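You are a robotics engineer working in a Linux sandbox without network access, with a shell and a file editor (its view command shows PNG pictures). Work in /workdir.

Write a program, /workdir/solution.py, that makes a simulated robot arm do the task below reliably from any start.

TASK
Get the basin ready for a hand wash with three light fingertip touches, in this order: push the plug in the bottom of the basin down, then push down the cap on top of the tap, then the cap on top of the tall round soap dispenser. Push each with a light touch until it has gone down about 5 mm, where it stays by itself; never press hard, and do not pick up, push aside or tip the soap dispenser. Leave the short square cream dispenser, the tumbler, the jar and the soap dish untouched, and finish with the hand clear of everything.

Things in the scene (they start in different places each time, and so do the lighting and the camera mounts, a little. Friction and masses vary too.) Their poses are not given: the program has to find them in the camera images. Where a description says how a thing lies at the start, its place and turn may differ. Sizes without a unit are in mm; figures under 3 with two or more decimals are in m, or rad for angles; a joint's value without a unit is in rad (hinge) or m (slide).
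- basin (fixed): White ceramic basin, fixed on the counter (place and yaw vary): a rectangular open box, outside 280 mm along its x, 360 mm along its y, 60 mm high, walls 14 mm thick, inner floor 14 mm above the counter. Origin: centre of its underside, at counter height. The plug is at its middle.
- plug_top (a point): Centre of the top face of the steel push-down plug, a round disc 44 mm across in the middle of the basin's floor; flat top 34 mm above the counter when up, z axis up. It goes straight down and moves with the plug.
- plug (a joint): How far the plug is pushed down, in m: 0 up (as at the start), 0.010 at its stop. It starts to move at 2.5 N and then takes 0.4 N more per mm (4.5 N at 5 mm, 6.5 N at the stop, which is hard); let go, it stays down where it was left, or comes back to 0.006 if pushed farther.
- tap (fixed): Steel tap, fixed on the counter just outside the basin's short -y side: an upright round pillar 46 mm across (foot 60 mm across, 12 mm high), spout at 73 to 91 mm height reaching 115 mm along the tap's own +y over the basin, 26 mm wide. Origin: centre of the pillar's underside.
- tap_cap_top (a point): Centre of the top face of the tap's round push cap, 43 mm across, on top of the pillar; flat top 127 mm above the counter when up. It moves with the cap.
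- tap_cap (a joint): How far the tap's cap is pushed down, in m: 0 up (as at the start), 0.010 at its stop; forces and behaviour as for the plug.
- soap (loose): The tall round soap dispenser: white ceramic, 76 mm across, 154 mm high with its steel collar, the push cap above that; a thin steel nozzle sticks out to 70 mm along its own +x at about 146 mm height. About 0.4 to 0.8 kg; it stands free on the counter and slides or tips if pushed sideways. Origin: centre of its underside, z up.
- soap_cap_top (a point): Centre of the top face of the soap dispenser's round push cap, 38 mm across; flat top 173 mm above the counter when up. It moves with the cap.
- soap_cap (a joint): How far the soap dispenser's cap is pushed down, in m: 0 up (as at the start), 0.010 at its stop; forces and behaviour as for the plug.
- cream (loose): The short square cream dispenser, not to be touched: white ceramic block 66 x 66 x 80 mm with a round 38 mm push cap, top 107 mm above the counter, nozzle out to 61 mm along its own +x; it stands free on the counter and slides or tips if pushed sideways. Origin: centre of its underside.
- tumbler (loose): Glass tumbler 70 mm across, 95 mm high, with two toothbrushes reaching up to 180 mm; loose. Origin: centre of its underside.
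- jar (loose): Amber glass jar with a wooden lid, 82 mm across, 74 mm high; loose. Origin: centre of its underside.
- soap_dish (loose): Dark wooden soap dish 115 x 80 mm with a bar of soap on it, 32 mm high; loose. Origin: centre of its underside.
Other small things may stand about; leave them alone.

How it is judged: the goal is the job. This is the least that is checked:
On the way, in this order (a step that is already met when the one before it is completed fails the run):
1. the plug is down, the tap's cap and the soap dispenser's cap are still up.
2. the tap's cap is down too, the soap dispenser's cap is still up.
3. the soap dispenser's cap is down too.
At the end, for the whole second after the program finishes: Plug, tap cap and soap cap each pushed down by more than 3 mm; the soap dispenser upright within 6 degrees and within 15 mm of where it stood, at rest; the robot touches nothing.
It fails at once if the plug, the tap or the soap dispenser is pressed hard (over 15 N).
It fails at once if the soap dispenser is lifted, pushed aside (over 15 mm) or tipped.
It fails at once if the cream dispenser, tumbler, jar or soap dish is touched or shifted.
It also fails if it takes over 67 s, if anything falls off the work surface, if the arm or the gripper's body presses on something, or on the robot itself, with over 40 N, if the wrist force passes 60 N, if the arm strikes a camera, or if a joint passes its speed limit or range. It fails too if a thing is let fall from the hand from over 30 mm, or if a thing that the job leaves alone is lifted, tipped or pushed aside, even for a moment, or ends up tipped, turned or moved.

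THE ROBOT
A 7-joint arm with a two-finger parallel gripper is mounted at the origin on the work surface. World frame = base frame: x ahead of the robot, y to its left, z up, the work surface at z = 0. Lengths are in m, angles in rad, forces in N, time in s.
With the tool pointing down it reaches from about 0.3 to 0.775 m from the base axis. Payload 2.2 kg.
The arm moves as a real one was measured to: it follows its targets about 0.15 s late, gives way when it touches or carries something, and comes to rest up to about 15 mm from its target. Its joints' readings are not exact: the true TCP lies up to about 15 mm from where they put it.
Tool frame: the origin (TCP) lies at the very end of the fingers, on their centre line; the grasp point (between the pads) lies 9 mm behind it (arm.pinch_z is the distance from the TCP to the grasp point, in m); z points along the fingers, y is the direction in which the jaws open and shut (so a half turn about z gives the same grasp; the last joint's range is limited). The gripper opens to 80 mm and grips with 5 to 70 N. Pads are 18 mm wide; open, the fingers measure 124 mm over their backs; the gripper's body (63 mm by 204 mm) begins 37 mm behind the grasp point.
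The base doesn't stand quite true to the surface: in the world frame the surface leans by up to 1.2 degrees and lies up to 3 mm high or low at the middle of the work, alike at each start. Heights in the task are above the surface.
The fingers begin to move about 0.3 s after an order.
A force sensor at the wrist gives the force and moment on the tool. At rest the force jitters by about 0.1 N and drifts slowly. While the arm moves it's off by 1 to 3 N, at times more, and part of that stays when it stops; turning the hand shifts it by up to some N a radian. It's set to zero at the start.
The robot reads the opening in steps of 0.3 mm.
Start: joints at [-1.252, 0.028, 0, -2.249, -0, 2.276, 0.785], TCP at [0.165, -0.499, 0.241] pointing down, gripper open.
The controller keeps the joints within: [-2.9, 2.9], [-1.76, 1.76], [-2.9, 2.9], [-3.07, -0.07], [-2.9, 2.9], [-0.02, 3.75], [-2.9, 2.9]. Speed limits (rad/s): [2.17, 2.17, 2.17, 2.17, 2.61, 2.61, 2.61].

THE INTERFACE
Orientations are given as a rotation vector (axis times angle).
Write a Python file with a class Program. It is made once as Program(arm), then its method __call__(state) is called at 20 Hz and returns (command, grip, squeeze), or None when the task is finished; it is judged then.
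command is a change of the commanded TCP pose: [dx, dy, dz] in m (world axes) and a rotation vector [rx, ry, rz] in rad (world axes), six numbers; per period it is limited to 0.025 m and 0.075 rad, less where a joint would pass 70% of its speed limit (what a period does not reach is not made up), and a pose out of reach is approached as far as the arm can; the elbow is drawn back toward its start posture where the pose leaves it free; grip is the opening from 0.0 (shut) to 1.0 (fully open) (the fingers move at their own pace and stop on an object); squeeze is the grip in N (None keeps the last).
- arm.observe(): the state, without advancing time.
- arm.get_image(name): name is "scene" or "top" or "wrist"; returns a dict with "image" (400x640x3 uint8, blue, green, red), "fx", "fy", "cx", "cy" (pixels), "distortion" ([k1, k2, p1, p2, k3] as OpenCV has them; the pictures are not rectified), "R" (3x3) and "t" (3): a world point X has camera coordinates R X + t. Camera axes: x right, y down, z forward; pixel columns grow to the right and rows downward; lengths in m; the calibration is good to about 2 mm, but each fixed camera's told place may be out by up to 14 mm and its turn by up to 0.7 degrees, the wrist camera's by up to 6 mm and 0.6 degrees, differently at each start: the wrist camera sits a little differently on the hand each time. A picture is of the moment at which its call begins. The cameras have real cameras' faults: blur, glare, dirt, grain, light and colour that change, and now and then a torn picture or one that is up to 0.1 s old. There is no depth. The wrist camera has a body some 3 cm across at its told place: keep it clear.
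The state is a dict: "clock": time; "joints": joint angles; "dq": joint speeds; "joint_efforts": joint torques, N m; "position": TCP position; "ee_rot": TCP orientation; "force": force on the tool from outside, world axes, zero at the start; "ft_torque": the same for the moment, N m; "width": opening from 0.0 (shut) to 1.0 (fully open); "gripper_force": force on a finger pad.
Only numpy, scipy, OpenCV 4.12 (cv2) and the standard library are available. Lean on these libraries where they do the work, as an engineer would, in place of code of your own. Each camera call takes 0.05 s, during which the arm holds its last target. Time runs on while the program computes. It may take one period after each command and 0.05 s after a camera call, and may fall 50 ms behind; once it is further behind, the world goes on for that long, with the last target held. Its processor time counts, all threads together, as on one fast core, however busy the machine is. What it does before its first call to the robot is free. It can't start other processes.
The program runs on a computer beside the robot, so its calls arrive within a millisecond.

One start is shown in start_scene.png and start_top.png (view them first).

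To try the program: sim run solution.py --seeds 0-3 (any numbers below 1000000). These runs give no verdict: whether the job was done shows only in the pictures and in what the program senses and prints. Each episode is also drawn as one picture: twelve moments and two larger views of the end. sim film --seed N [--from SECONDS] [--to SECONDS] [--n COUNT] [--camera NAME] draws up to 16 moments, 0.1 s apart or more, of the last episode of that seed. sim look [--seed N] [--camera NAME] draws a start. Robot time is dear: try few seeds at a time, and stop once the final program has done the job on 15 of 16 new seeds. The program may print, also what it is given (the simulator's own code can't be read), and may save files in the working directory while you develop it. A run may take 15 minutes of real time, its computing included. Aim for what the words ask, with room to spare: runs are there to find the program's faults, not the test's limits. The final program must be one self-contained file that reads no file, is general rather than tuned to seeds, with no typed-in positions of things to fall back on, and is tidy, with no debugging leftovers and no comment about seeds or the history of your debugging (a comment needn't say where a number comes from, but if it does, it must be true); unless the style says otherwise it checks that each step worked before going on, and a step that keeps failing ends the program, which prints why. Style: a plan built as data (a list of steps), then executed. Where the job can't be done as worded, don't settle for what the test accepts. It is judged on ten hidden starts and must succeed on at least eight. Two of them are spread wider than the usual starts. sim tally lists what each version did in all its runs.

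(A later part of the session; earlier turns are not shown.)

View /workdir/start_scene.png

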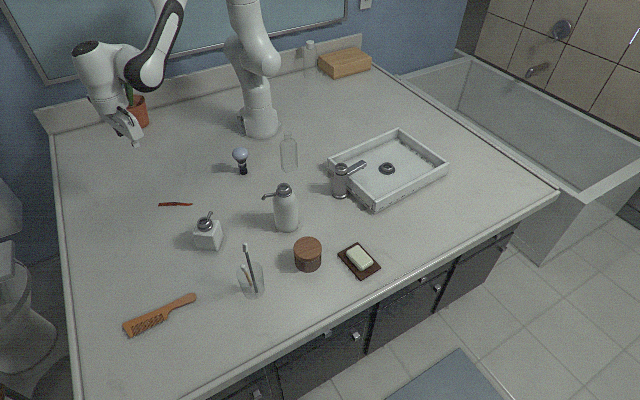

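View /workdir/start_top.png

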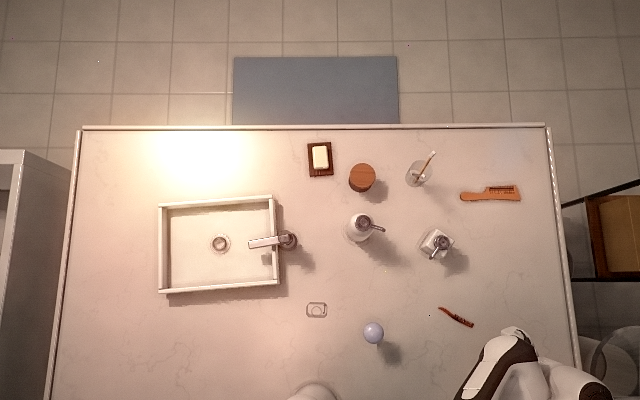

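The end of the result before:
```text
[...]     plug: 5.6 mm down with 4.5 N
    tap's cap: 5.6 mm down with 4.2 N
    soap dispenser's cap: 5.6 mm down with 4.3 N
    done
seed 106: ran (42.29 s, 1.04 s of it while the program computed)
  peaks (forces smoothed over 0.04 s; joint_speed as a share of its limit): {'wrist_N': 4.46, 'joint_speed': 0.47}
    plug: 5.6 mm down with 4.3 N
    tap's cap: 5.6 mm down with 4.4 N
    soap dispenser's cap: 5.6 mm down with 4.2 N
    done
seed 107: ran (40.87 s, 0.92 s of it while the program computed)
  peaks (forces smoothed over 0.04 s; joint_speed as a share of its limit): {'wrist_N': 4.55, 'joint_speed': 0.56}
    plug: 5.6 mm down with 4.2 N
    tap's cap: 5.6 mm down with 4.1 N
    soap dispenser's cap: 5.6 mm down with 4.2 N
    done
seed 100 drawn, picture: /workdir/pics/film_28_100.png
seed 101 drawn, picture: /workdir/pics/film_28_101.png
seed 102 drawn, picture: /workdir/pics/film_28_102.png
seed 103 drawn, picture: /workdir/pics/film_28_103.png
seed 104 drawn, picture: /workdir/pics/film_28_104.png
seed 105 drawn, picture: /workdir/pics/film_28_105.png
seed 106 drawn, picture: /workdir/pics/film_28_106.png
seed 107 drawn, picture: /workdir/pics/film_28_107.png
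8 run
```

```bash
cd /workdir; sim run solution.py --seeds 108-115 | grep -v -e printed -e drawn; python3 -c "
import cv2,numpy as np,glob
for n,r in (('m',range(100,108)),('m2',range(108,116))):
  I=[cv2.imread(glob.glob(f'pics/film_*_{s}.png')[0]) for s in r]
  T=[np.hstack([cv2.resize(i[30:180,30:240],(420,300)),cv2.resize(i[480:630,930:1140],(420,300)),cv2.resize(i[675:,:600],(400,300))]) for i in I]
  cv2.imwrite(n+'.png',np.vstack([np.hstack(T[k:k+2]) for k in range(0,8,2)]))"; sim tally
```

View /workdir/m.png

View /workdir/m2.png

```text
seed 108: ran (41.37 s, 0.97 s of it while the program computed)
  peaks (forces smoothed over 0.04 s; joint_speed as a share of its limit): {'wrist_N': 4.66, 'joint_speed': 0.46}
    plug: 5.5 mm down with 4.3 N
    tap's cap: 5.5 mm down with 4.5 N
    soap dispenser's cap: 5.7 mm down with 4.5 N
    done
seed 109: ran (41.04 s, 0.94 s of it while the program computed)
  peaks (forces smoothed over 0.04 s; joint_speed as a share of its limit): {'wrist_N': 4.59, 'joint_speed': 0.62}
    plug: 6.0 mm down with 4.3 N
    tap's cap: 5.4 mm down with 4.3 N
    soap dispenser's cap: 5.6 mm down with 4.2 N
    done
seed 110: ran (43.11 s, 0.86 s of it while the program computed)
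  peaks (forces smoothed over 0.04 s; joint_speed as a share of its limit): {'wrist_N': 4.54, 'joint_speed': 0.47}
    plug: 5.7 mm down with 4.4 N
    tap's cap: 5.6 mm down with 4.4 N
    soap dispenser's cap: 5.5 mm down with 4.3 N
    done
seed 111: ran (43.02 s, 1.32 s of it while the program computed)
  peaks (forces smoothed over 0.04 s; joint_speed as a share of its limit): {'wrist_N': 4.94, 'joint_speed': 0.49}
    plug: 5.6 mm down with 4.5 N
    tap's cap: 5.5 mm down with 4.2 N
    soap dispenser's cap: 5.6 mm down with 4.3 N
    done
seed 112: ran (41.08 s, 1.13 s of it while the program computed)
  peaks (forces smoothed over 0.04 s; joint_speed as a share of its limit): {'wrist_N': 4.49, 'joint_speed': 0.55}
    plug: 5.5 mm down with 4.6 N
    tap's cap: 5.5 mm down with 4.5 N
    soap dispenser's cap: 5.7 mm down with 4.2 N
    done
seed 113: ran (41.42 s, 1.22 s of it while the program computed)
  peaks (forces smoothed over 0.04 s; joint_speed as a share of its limit): {'wrist_N': 4.72, 'joint_speed': 0.59}
    plug: 5.6 mm down with 4.3 N
    tap's cap: 5.8 mm down with 4.0 N
    soap dispenser's cap: 5.6 mm down with 4.3 N
    done
seed 114: ran (43.06 s, 0.91 s of it while the program computed)
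  peaks (forces smoothed over 0.04 s; joint_speed as a share of its limit): {'wrist_N': 4.71, 'joint_speed': 0.46}
    plug: 5.7 mm down with 4.3 N
    tap's cap: 5.5 mm down with 4.4 N
    soap dispenser's cap: 5.5 mm down with 4.3 N
    done
seed 115: ran (43.05 s, 1.55 s of it while the program computed)
  peaks (forces smoothed over 0.04 s; joint_speed as a share of its limit): {'wrist_N': 4.53, 'joint_speed': 0.45}
    plug: 5.6 mm down with 4.2 N
    tap's cap: 5.6 mm down with 4.4 N
    soap dispenser's cap: 5.6 mm down with 4.3 N
    done
8 run
version 1, collect.py: 1 runs, on seeds 11; peak wrist force 2 N, highest fall 0 mm, largest shift of a thing to be left alone 0 mm
version 2, collect.py: 6 runs, on seeds 0,2,6,8-9,11; peak wrist force 2 N, highest fall 0 mm, largest shift of a thing to be left alone 0 mm
version 3, dev.py: 3 runs, on seeds 0,6,11; peak wrist force 8 N, highest fall 0 mm, largest shift of a thing to be left alone 0 mm
version 4, dev.py: 4 runs, on seeds 1,3,5,7; peak wrist force 5 N, highest fall 0 mm, largest shift of a thing to be left alone 0 mm
version 5, dev.py: 2 runs, on seeds 3,7; peak wrist force 5 N, highest fall 0 mm, largest shift of a thing to be left alone 0 mm
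version 6, dev.py: 4 runs, on seeds 8,12-14; peak wrist force 5 N, highest fall 0 mm, largest shift of a thing to be left alone 0 mm
version 7, solution.py as it stands: 16 runs, on seeds 100-115; peak wrist force 5 N, highest fall 0 mm, largest shift of a thing to be left alone 0 mm
```

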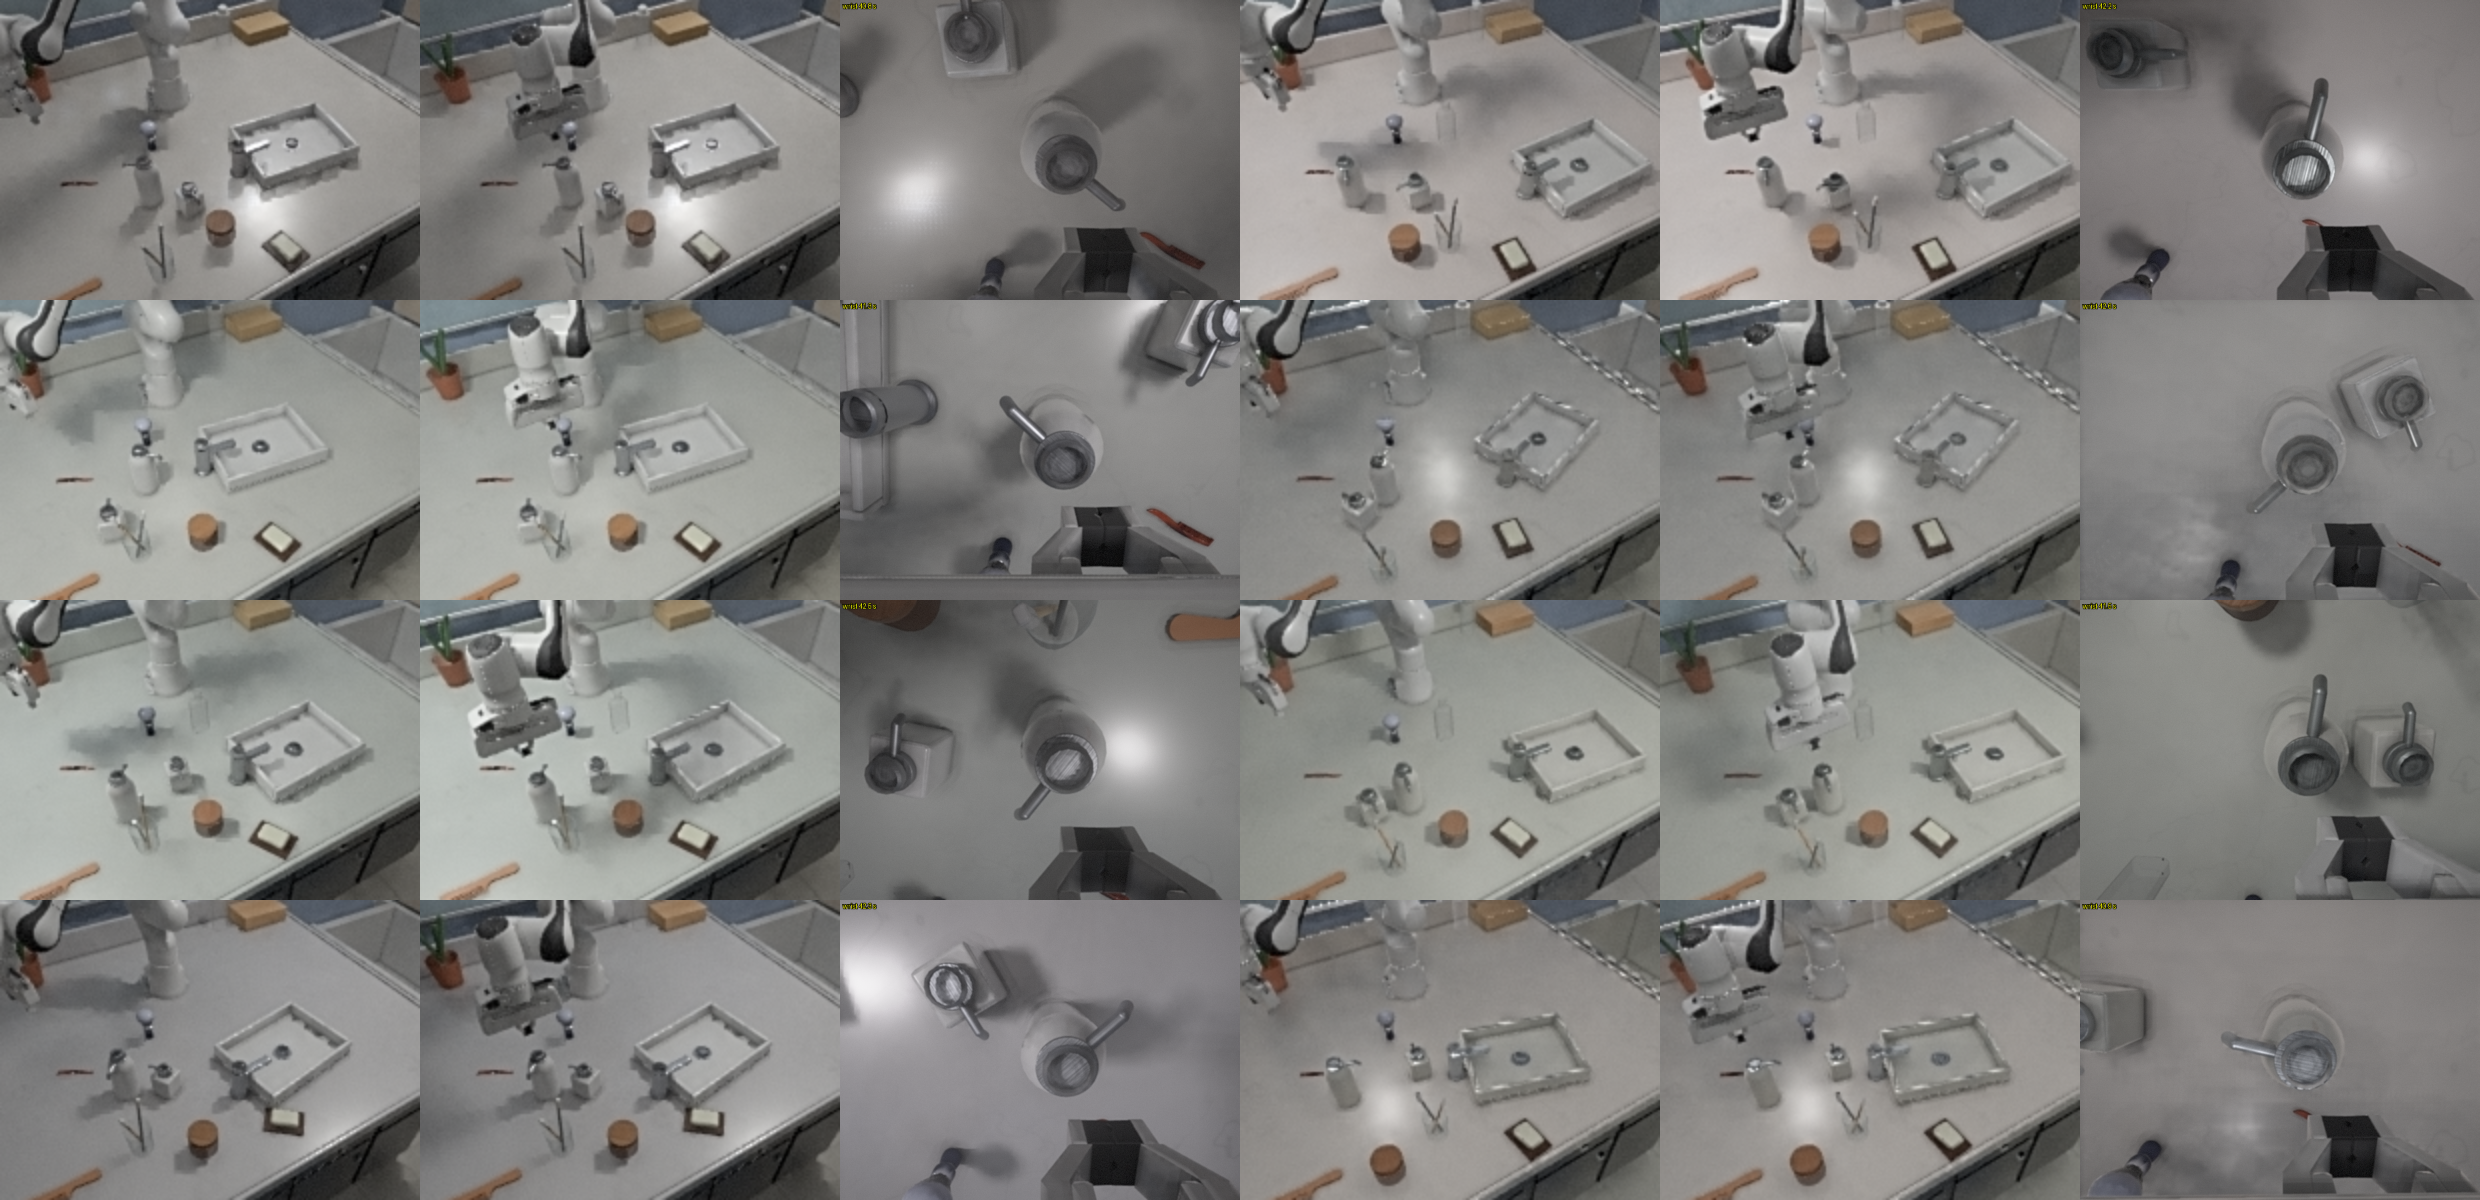

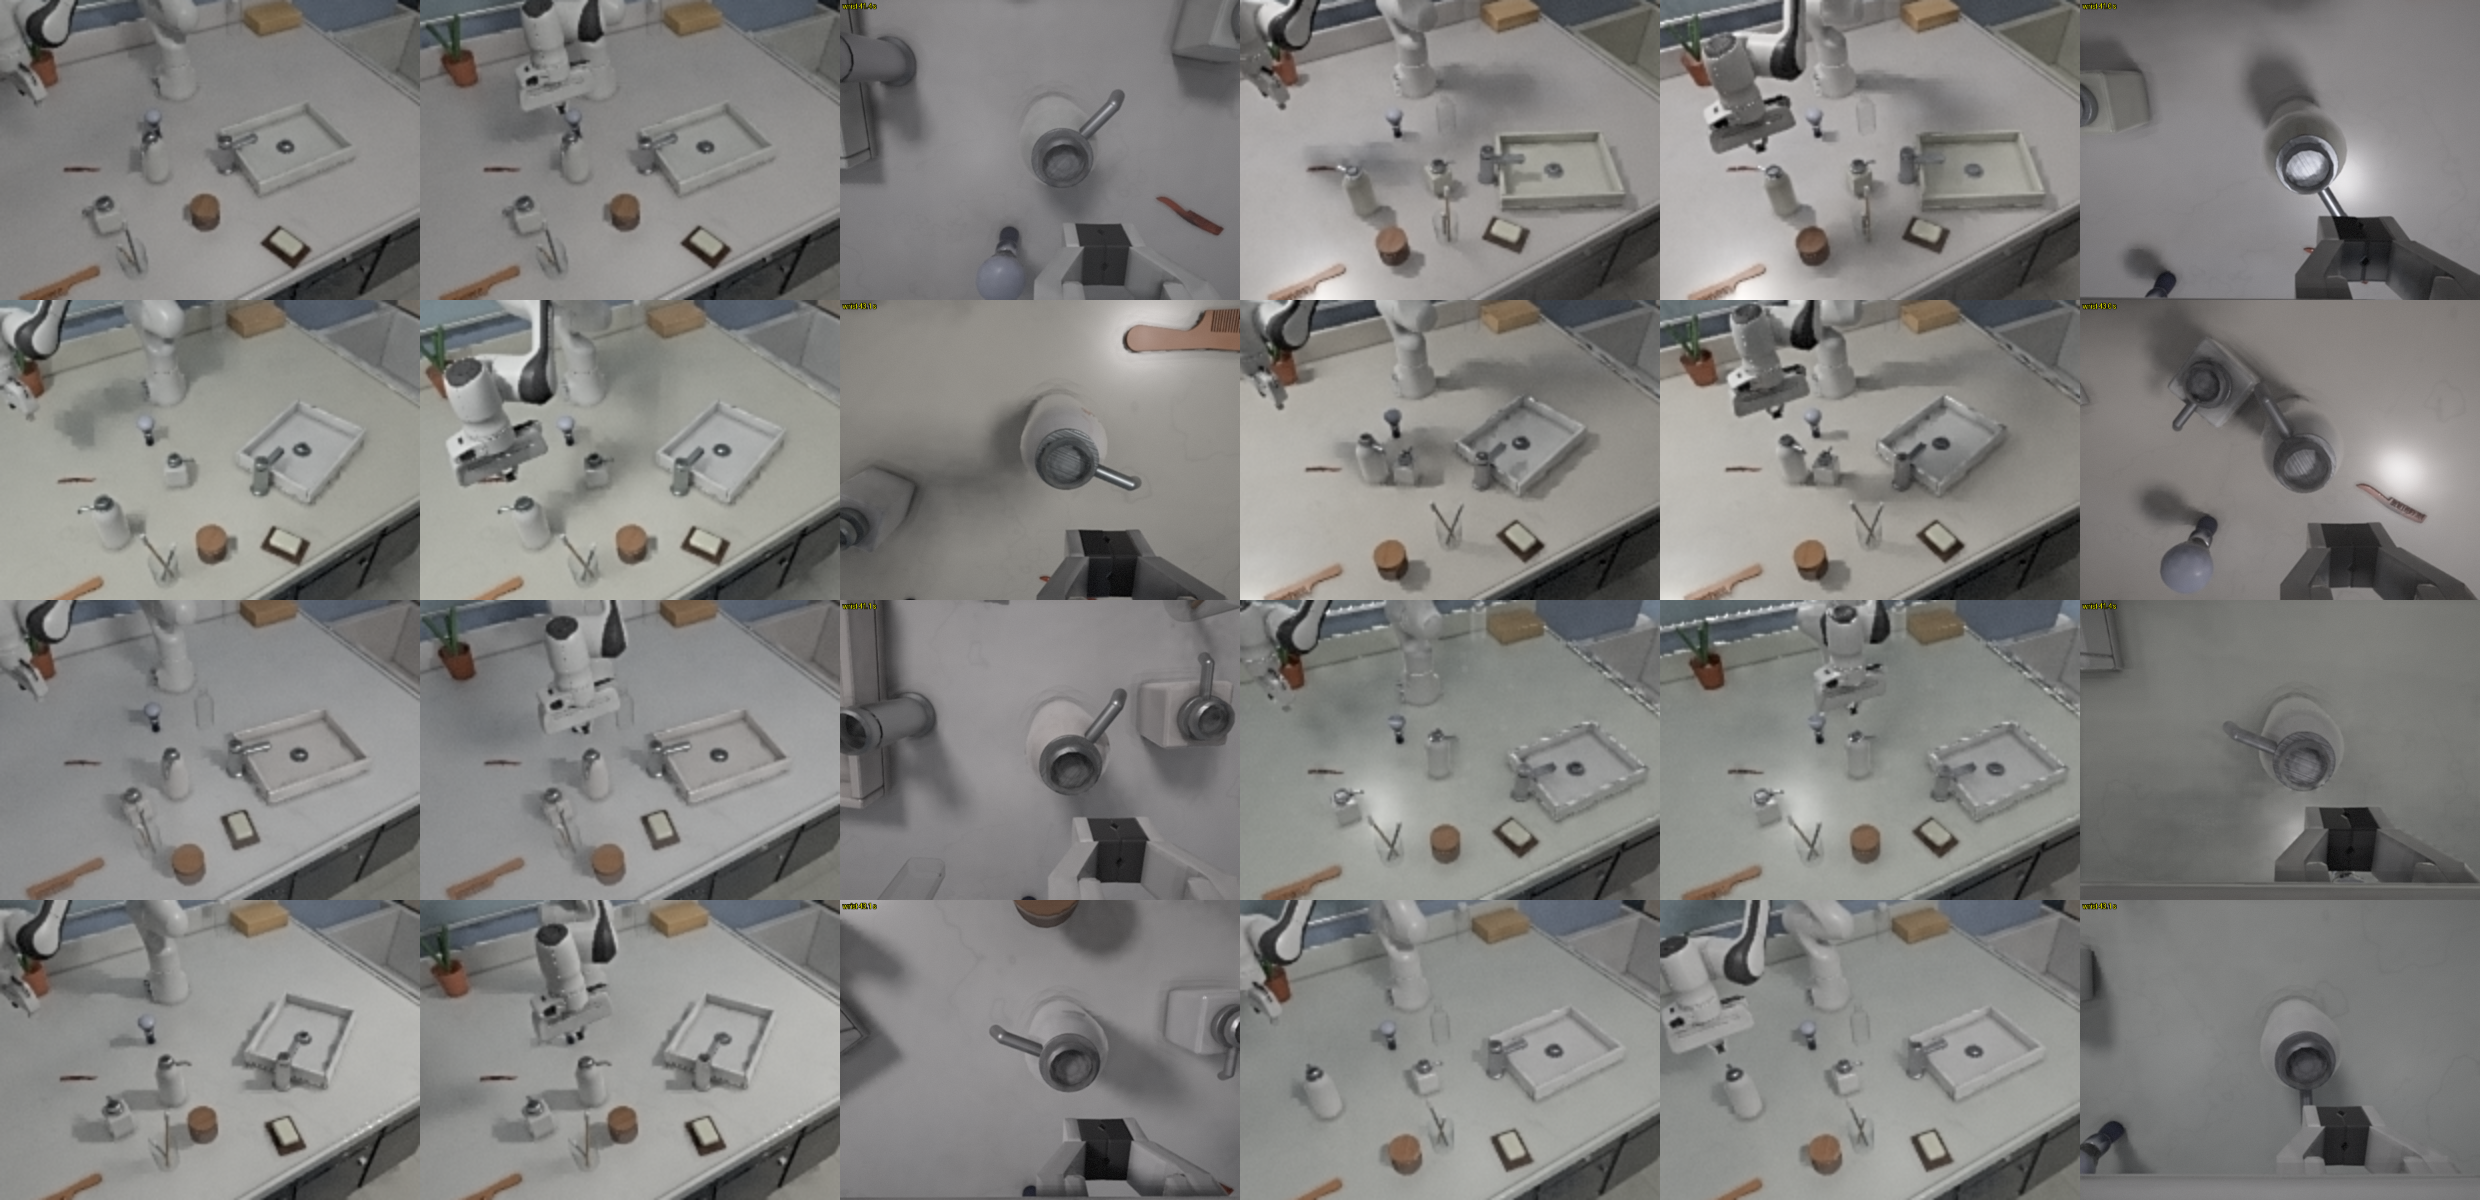

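```bash
cd /workdir; sed -n '1,50p;165,400p' solution.py; grep -n -i -e seed -e pickle -e 'open(' solution.py
```

```text
"""Ready the basin with three light touches: the plug, the tap's cap, the soap dispenser's cap.

The things are found by matching their known edges to wrist-camera pictures. Each button is
then checked and aimed at from close by, and pushed with the shut fingers by feel.
PLAN lists the steps; Program executes them. Units are m, rad, N and s.
"""
from collections import Counter, deque
from dataclasses import dataclass
from typing import Callable, Optional

import cv2
import numpy as np
from scipy.ndimage import maximum_filter
from scipy.spatial.transform import Rotation

PERIOD = 0.05
UP = np.array([0.0, 0.0, 1.0])
HAND_DOWN = Rotation.from_euler("x", np.pi)
SQUEEZE = 20.0

# Free motion
SPEED, TURN_SPEED = 0.35, 0.9
TRAVEL_HEIGHT = 0.25        # the toothbrushes, the tallest things, reach 0.18
ARRIVAL_TOLERANCE = 0.03
BUMP_FORCE = 12.0

# Looking
SURVEY_STOPS = np.array([(0.42, -0.40, 0.49), (0.42, -0.20, 0.49), (0.45, 0.0, 0.49), (0.46, 0.22, 0.49)])
SURVEY_HAND = Rotation.from_euler("y", -0.3) * HAND_DOWN    # the camera looks straight down
SIDE_VIEW = np.array([-0.03, 0.07, 0.13])                   # TCP from the button, in the hand's heading
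AIM_HEIGHT = 0.09           # TCP over the button for the aiming picture
HEIGHT_DOUBT = 0.04         # a fit this far off the counter's height counts for clearly less
MIN_SURVEY_MATCH, MIN_CLOSE_MATCH = 0.10, 0.13

# Pushing
FINGER_EDGE = 0.010         # a leaning hand touches with a finger's edge, so the TCP aims this far aside
STANDOFF = 0.030            # the slow approach covers this much above and below the button's height
AIM_TOLERANCE = 0.007       # the slow approach steers the rest away
STEER_GAIN, STEER_DEADBAND = 0.08, 0.001
APPROACH_SPEED, PUSH_SPEED, RELEASE_SPEED = 0.010, 0.005, 0.020
TOUCH_FORCE = 1.5           # a button starts to move at 2.5 N
PUSH_TRAVEL, PUSH_FORCE = 0.005, 4.0    # stop when both are reached; the arm's lag adds a little
MAX_TRAVEL, MAX_FORCE = 0.009, 6.5
MIN_DEPTH = 0.004


class StepFailed(Exception):
    """A step's own check says that it did not work."""


    scores = np.sort([view.match(shape, poses, blur, density) for view in views], axis=0)
    return scores[-2:].mean(axis=0) * np.exp(-0.5 * (poses[:, 2] / HEIGHT_DOUBT) ** 2)


def grid(xs, ys, zs=0.0, yaws=0.0):
    return np.stack(np.meshgrid(xs, ys, zs, yaws, indexing="ij"), axis=-1)


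def span(half_width, spacing):
    return np.arange(-half_width, half_width + spacing / 2, spacing)


def search(views, shape, poses, blur, count, step):
    """Refine the best peaks of the match over a grid of poses. Gives (score, pose), best first.

    step is the refinement's first spacing in x, y, z and yaw; a zero holds that coordinate.
    """
    scores = match(views, shape, poses.reshape(-1, 4), blur).reshape(poses.shape[:-1])
    is_peak = scores == maximum_filter(scores, size=5)
    fits = []
    for pose in poses[is_peak][np.argsort(-scores[is_peak])[:count]]:
        offsets = grid(*[span(2 * s, s) if s else 0.0 for s in step]).reshape(-1, 4)
        for fine_blur in (2.0, 1.0, 0.7):
            fine = match(views, shape, pose + offsets, fine_blur, density=2)
            pose = pose + offsets[np.argmax(fine)]
            offsets = offsets / 2
        fits.append((fine.max(), pose))
    return sorted(fits, key=lambda fit: -fit[0])


def plausible(fits, name):
    """The poses of up to three fits that come near the best one, best first."""
    best = max((score for score, _ in fits), default=0.0)
    if best < MIN_SURVEY_MATCH:
        raise StepFailed(f"no {name} in sight (match {best:.2f})")
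    fits = sorted(fits, key=lambda fit: -fit[0])
    return deque(pose for score, pose in fits[:3] if score > 0.65 * best)


def find_buttons(views):
    """For each button, the poses at which its thing may stand."""
    counter = grid(np.arange(0.25, 0.80, 0.005), span(0.60, 0.005))

    # The plug is the disc that has the basin's rim around it.
    fits = []
    for disc_score, disc in search(views, PLUG.shape, counter, 2.0, 8, (0.002, 0.002, 0.004, 0)):
        turned = disc + grid(0.0, 0.0, yaws=span(np.pi / 2, 0.03))
        rim_score, rim = search(views, BASIN, turned, 2.0, 1, (0, 0, 0, 0.01))[0]
        fits.append(((disc_score + rim_score) / 2, np.r_[disc[:3], rim[3]]))
    plugs = plausible(fits, "plug")

    # The basin looks the same after a half turn, so the tap is sought at both short sides.
    fits = []
    for yaw in (plugs[0][3], plugs[0][3] + np.pi):
        poses = grid(span(0.14, 0.004), span(0.032, 0.004) - 0.215, yaws=yaw + span(0.1, 0.1))
        turn = Rotation.from_euler("z", yaw).as_matrix()[:2, :2]
        poses[..., :2] = poses[..., :2] @ turn.T + plugs[0][:2]
        fits += search(views, TAP.shape, poses, 2.0, 2, (0.002, 0.002, 0.004, 0.03))
    taps = plausible(fits, "tap")
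    for plug in plugs:
        plug[3] = taps[0][3]

    fits = search(views, SOAP.shape, counter, 2.0, 12, (0.002, 0.002, 0.004, 0))
    fits = [(score, pose) for score, pose in fits
            if min(np.hypot(*(pose - other)[:2]) for other in (plugs[0], taps[0])) > 0.06]
    return {PLUG: plugs, TAP: taps, SOAP: plausible(fits, "soap dispenser")}


def fit_close(side, above, shape, guess):
    """Gives the match and the pose. Both views prove the height; the one from above aims."""
    turn_step = 0.02 if shape.lines else 0
    nearby = grid(span(0.03, 0.003), span(0.03, 0.003), span(0.018, 0.006)) + guess * (1, 1, 0, 1)
    score, pose = search([side, above], shape, nearby, 3.0, 3, (0.0015, 0.0015, 0.003, turn_step))[0]
    nearby = grid(span(0.009, 0.001), span(0.009, 0.001), span(0.008, 0.008)) + pose
    return score, search([above], shape, nearby, 2.0, 3, (0.001, 0.001, 0.003, 0))[0][1]


# ---------------------------------------------------------------- the robot

class Robot:
    """Motions and steps. Each is a generator that yields one command per period."""

    def __init__(self, arm):
        self.arm = arm
        self.state = None
        self.camera_in_hand = None
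        self.candidates = {}
        self.aim = self.hand = None     # TCP position and orientation for the coming push
        self.depths = Counter()
        self.inspections = Counter()

    @property
    def position(self):
        return np.array(self.state["position"])

    @property
    def rotation(self):
        return Rotation.from_rotvec(self.state["ee_rot"])

    @property
    def force(self):
        return np.array(self.state["force"])

    def wait(self, seconds):
        for _ in range(round(seconds / PERIOD)):
            yield np.zeros(6)

    def creep(self, speed, steer=False):
        """One period of slow vertical motion, if asked steering toward the aim."""
        miss = (self.aim - self.position)[:2] if steer else np.zeros(2)
        sideways = STEER_GAIN * (miss - np.clip(miss, -STEER_DEADBAND, STEER_DEADBAND))
        yield np.r_[sideways, speed * PERIOD, 0, 0, 0]

    def move(self, position, rotation, settle=0.35, guarded=True):
        """A smooth straight move that gives up on a bump or when it does not arrive."""
        change = np.r_[position - self.position, (rotation * self.rotation.inv()).as_rotvec()]
        duration = 0.3 + max(np.linalg.norm(change[:3]) / SPEED, np.linalg.norm(change[3:]) / TURN_SPEED)
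        u = np.linspace(0, 1, int(duration / PERIOD) + 2)
        start_force = self.force
        for share in np.diff(u * u * (3 - 2 * u)):
            if guarded and np.linalg.norm(self.force - start_force) > BUMP_FORCE:
                raise StepFailed("the hand bumped into something")
            yield change * share
        yield from self.wait(settle)
        miss = np.linalg.norm(position - self.position)
        if guarded and miss > ARRIVAL_TOLERANCE:
            raise StepFailed(f"the hand stopped {1000 * miss:.0f} mm from its goal")

    def rise(self):
        """Straight up to the travel height."""
        if self.position[2] < TRAVEL_HEIGHT - 0.01:
            yield from self.move(np.r_[self.position[:2], TRAVEL_HEIGHT], self.rotation,
                                 settle=0.25, guarded=False)

    def look_from(self, position, rotation):
        yield from self.move(position, rotation)
        view = View(self.arm.get_image("wrist"))
        self.camera_in_hand = self.rotation.inv().apply(view.eye - self.position)
        return view

    @staticmethod
    def frame(button, pose):
        """The button's top, the hand's heading and the hand's orientation for pushing it."""
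        heading = Rotation.from_euler("z", pose[3] + button.turn)
        hand = heading * Rotation.from_euler("x", -button.lean) * HAND_DOWN
        return np.r_[pose[:2], button.height], heading, hand

    def survey(self):
        """Find the three things from high above the counter."""
        views = []
        for stop in sorted(SURVEY_STOPS, key=lambda stop: np.linalg.norm(stop - self.position)):
            views.append((yield from self.look_from(stop, SURVEY_HAND)))
        self.candidates = find_buttons(views)
        yield from self.wait(PERIOD)

    def inspect(self, button):
        """Check from close by that the button is where it is thought to be, and aim at it."""
        guess = self.candidates[button][0]
        top, heading, hand = self.frame(button, guess)
        mirror = (-1) ** self.inspections[button]   # a new try looks from the other side
        self.inspections[button] += 1
        beside = top + heading.apply(SIDE_VIEW * (1, mirror, 1))
        side = yield from self.look_from(np.r_[beside[:2], max(beside[2], TRAVEL_HEIGHT)], hand)
        # With the camera nearly straight above the button, a wrong height hardly shifts the aim.
        camera_offset = hand.apply(self.camera_in_hand) * (0.8, 0.8, 0)
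        above = yield from self.look_from(top - camera_offset + AIM_HEIGHT * UP, hand)
        score, pose = fit_close(side, above, button.shape, guess)
        rival = fit_close(side, above, button.lookalike, guess)[0] if button.lookalike else 0.0
        yield from self.wait(PERIOD)
        if score < max(MIN_CLOSE_MATCH, rival):
            self.candidates[button].rotate(-1)
            raise StepFailed(f"what stands here does not look like it (match {score:.2f})")
        top, heading, hand = self.frame(button, pose)
        self.aim = top - heading.apply([0, FINGER_EDGE if button.lean else 0, 0])
        self.hand = hand

    def approach(self, button):
        """Bring the fingertips to rest a little above the button."""
        yield from self.move(self.aim + AIM_HEIGHT * UP, self.hand, settle=0.2)
        for _ in range(4):
            yield from self.move(self.aim + STANDOFF * UP, self.hand)
            miss = np.linalg.norm((self.aim - self.position)[:2])
            if miss < AIM_TOLERANCE:
                return
        raise StepFailed(f"the fingertips stay {1000 * miss:.0f} mm off its centre")

    def push(self, button):
        """Feel for the button, push it down, and feel on letting go how far down it stays."""
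        readings = []
        for command in self.wait(0.2):
            yield command
            readings.append(self.force[2])
        zero = np.mean(readings)

        touch_height, load, travel = self.position[2], 0.0, 0.0
        deadline = self.state["clock"] + 2 * STANDOFF / APPROACH_SPEED + MAX_TRAVEL / PUSH_SPEED
        while (travel < PUSH_TRAVEL or load < PUSH_FORCE) and travel < MAX_TRAVEL and load < MAX_FORCE:
            if self.position[2] < button.height - STANDOFF or self.state["clock"] > deadline:
                self.candidates[button].rotate(-1)
                raise StepFailed("the fingertips did not meet it")
            free = load < TOUCH_FORCE
            yield from self.creep(-APPROACH_SPEED if free else -PUSH_SPEED, steer=free)
            load = self.force[2] - zero
            if load < TOUCH_FORCE:
                touch_height = self.position[2]
            travel = touch_height - self.position[2]
        yield from self.wait(0.25)
        load = self.force[2] - zero

        for _ in range(round(1.5 / PERIOD)):
            release_height = self.position[2]
            yield from self.creep(RELEASE_SPEED)
            if self.force[2] - zero < TOUCH_FORCE:
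                break
        else:
            raise StepFailed("the force did not fall on letting go")
        self.depths[button] += touch_height - release_height
        depth = self.depths[button]
        report = f"{1000 * depth:.1f} mm down with {load:.1f} N"
        if depth < MIN_DEPTH or load < PUSH_FORCE - 0.5:
            raise StepFailed(f"it did not give as a button does: {report}")
        print(f"{button.name}: {report}")

    def withdraw(self):
        """Lift the hand clear of everything."""
        yield from self.rise()
        if self.position[2] < TRAVEL_HEIGHT - ARRIVAL_TOLERANCE:
            raise StepFailed("the hand did not rise clear")


# ---------------------------------------------------------------- the plan

@dataclass(frozen=True)
class Step:
    action: Callable
    button: Optional[Button] = None
```

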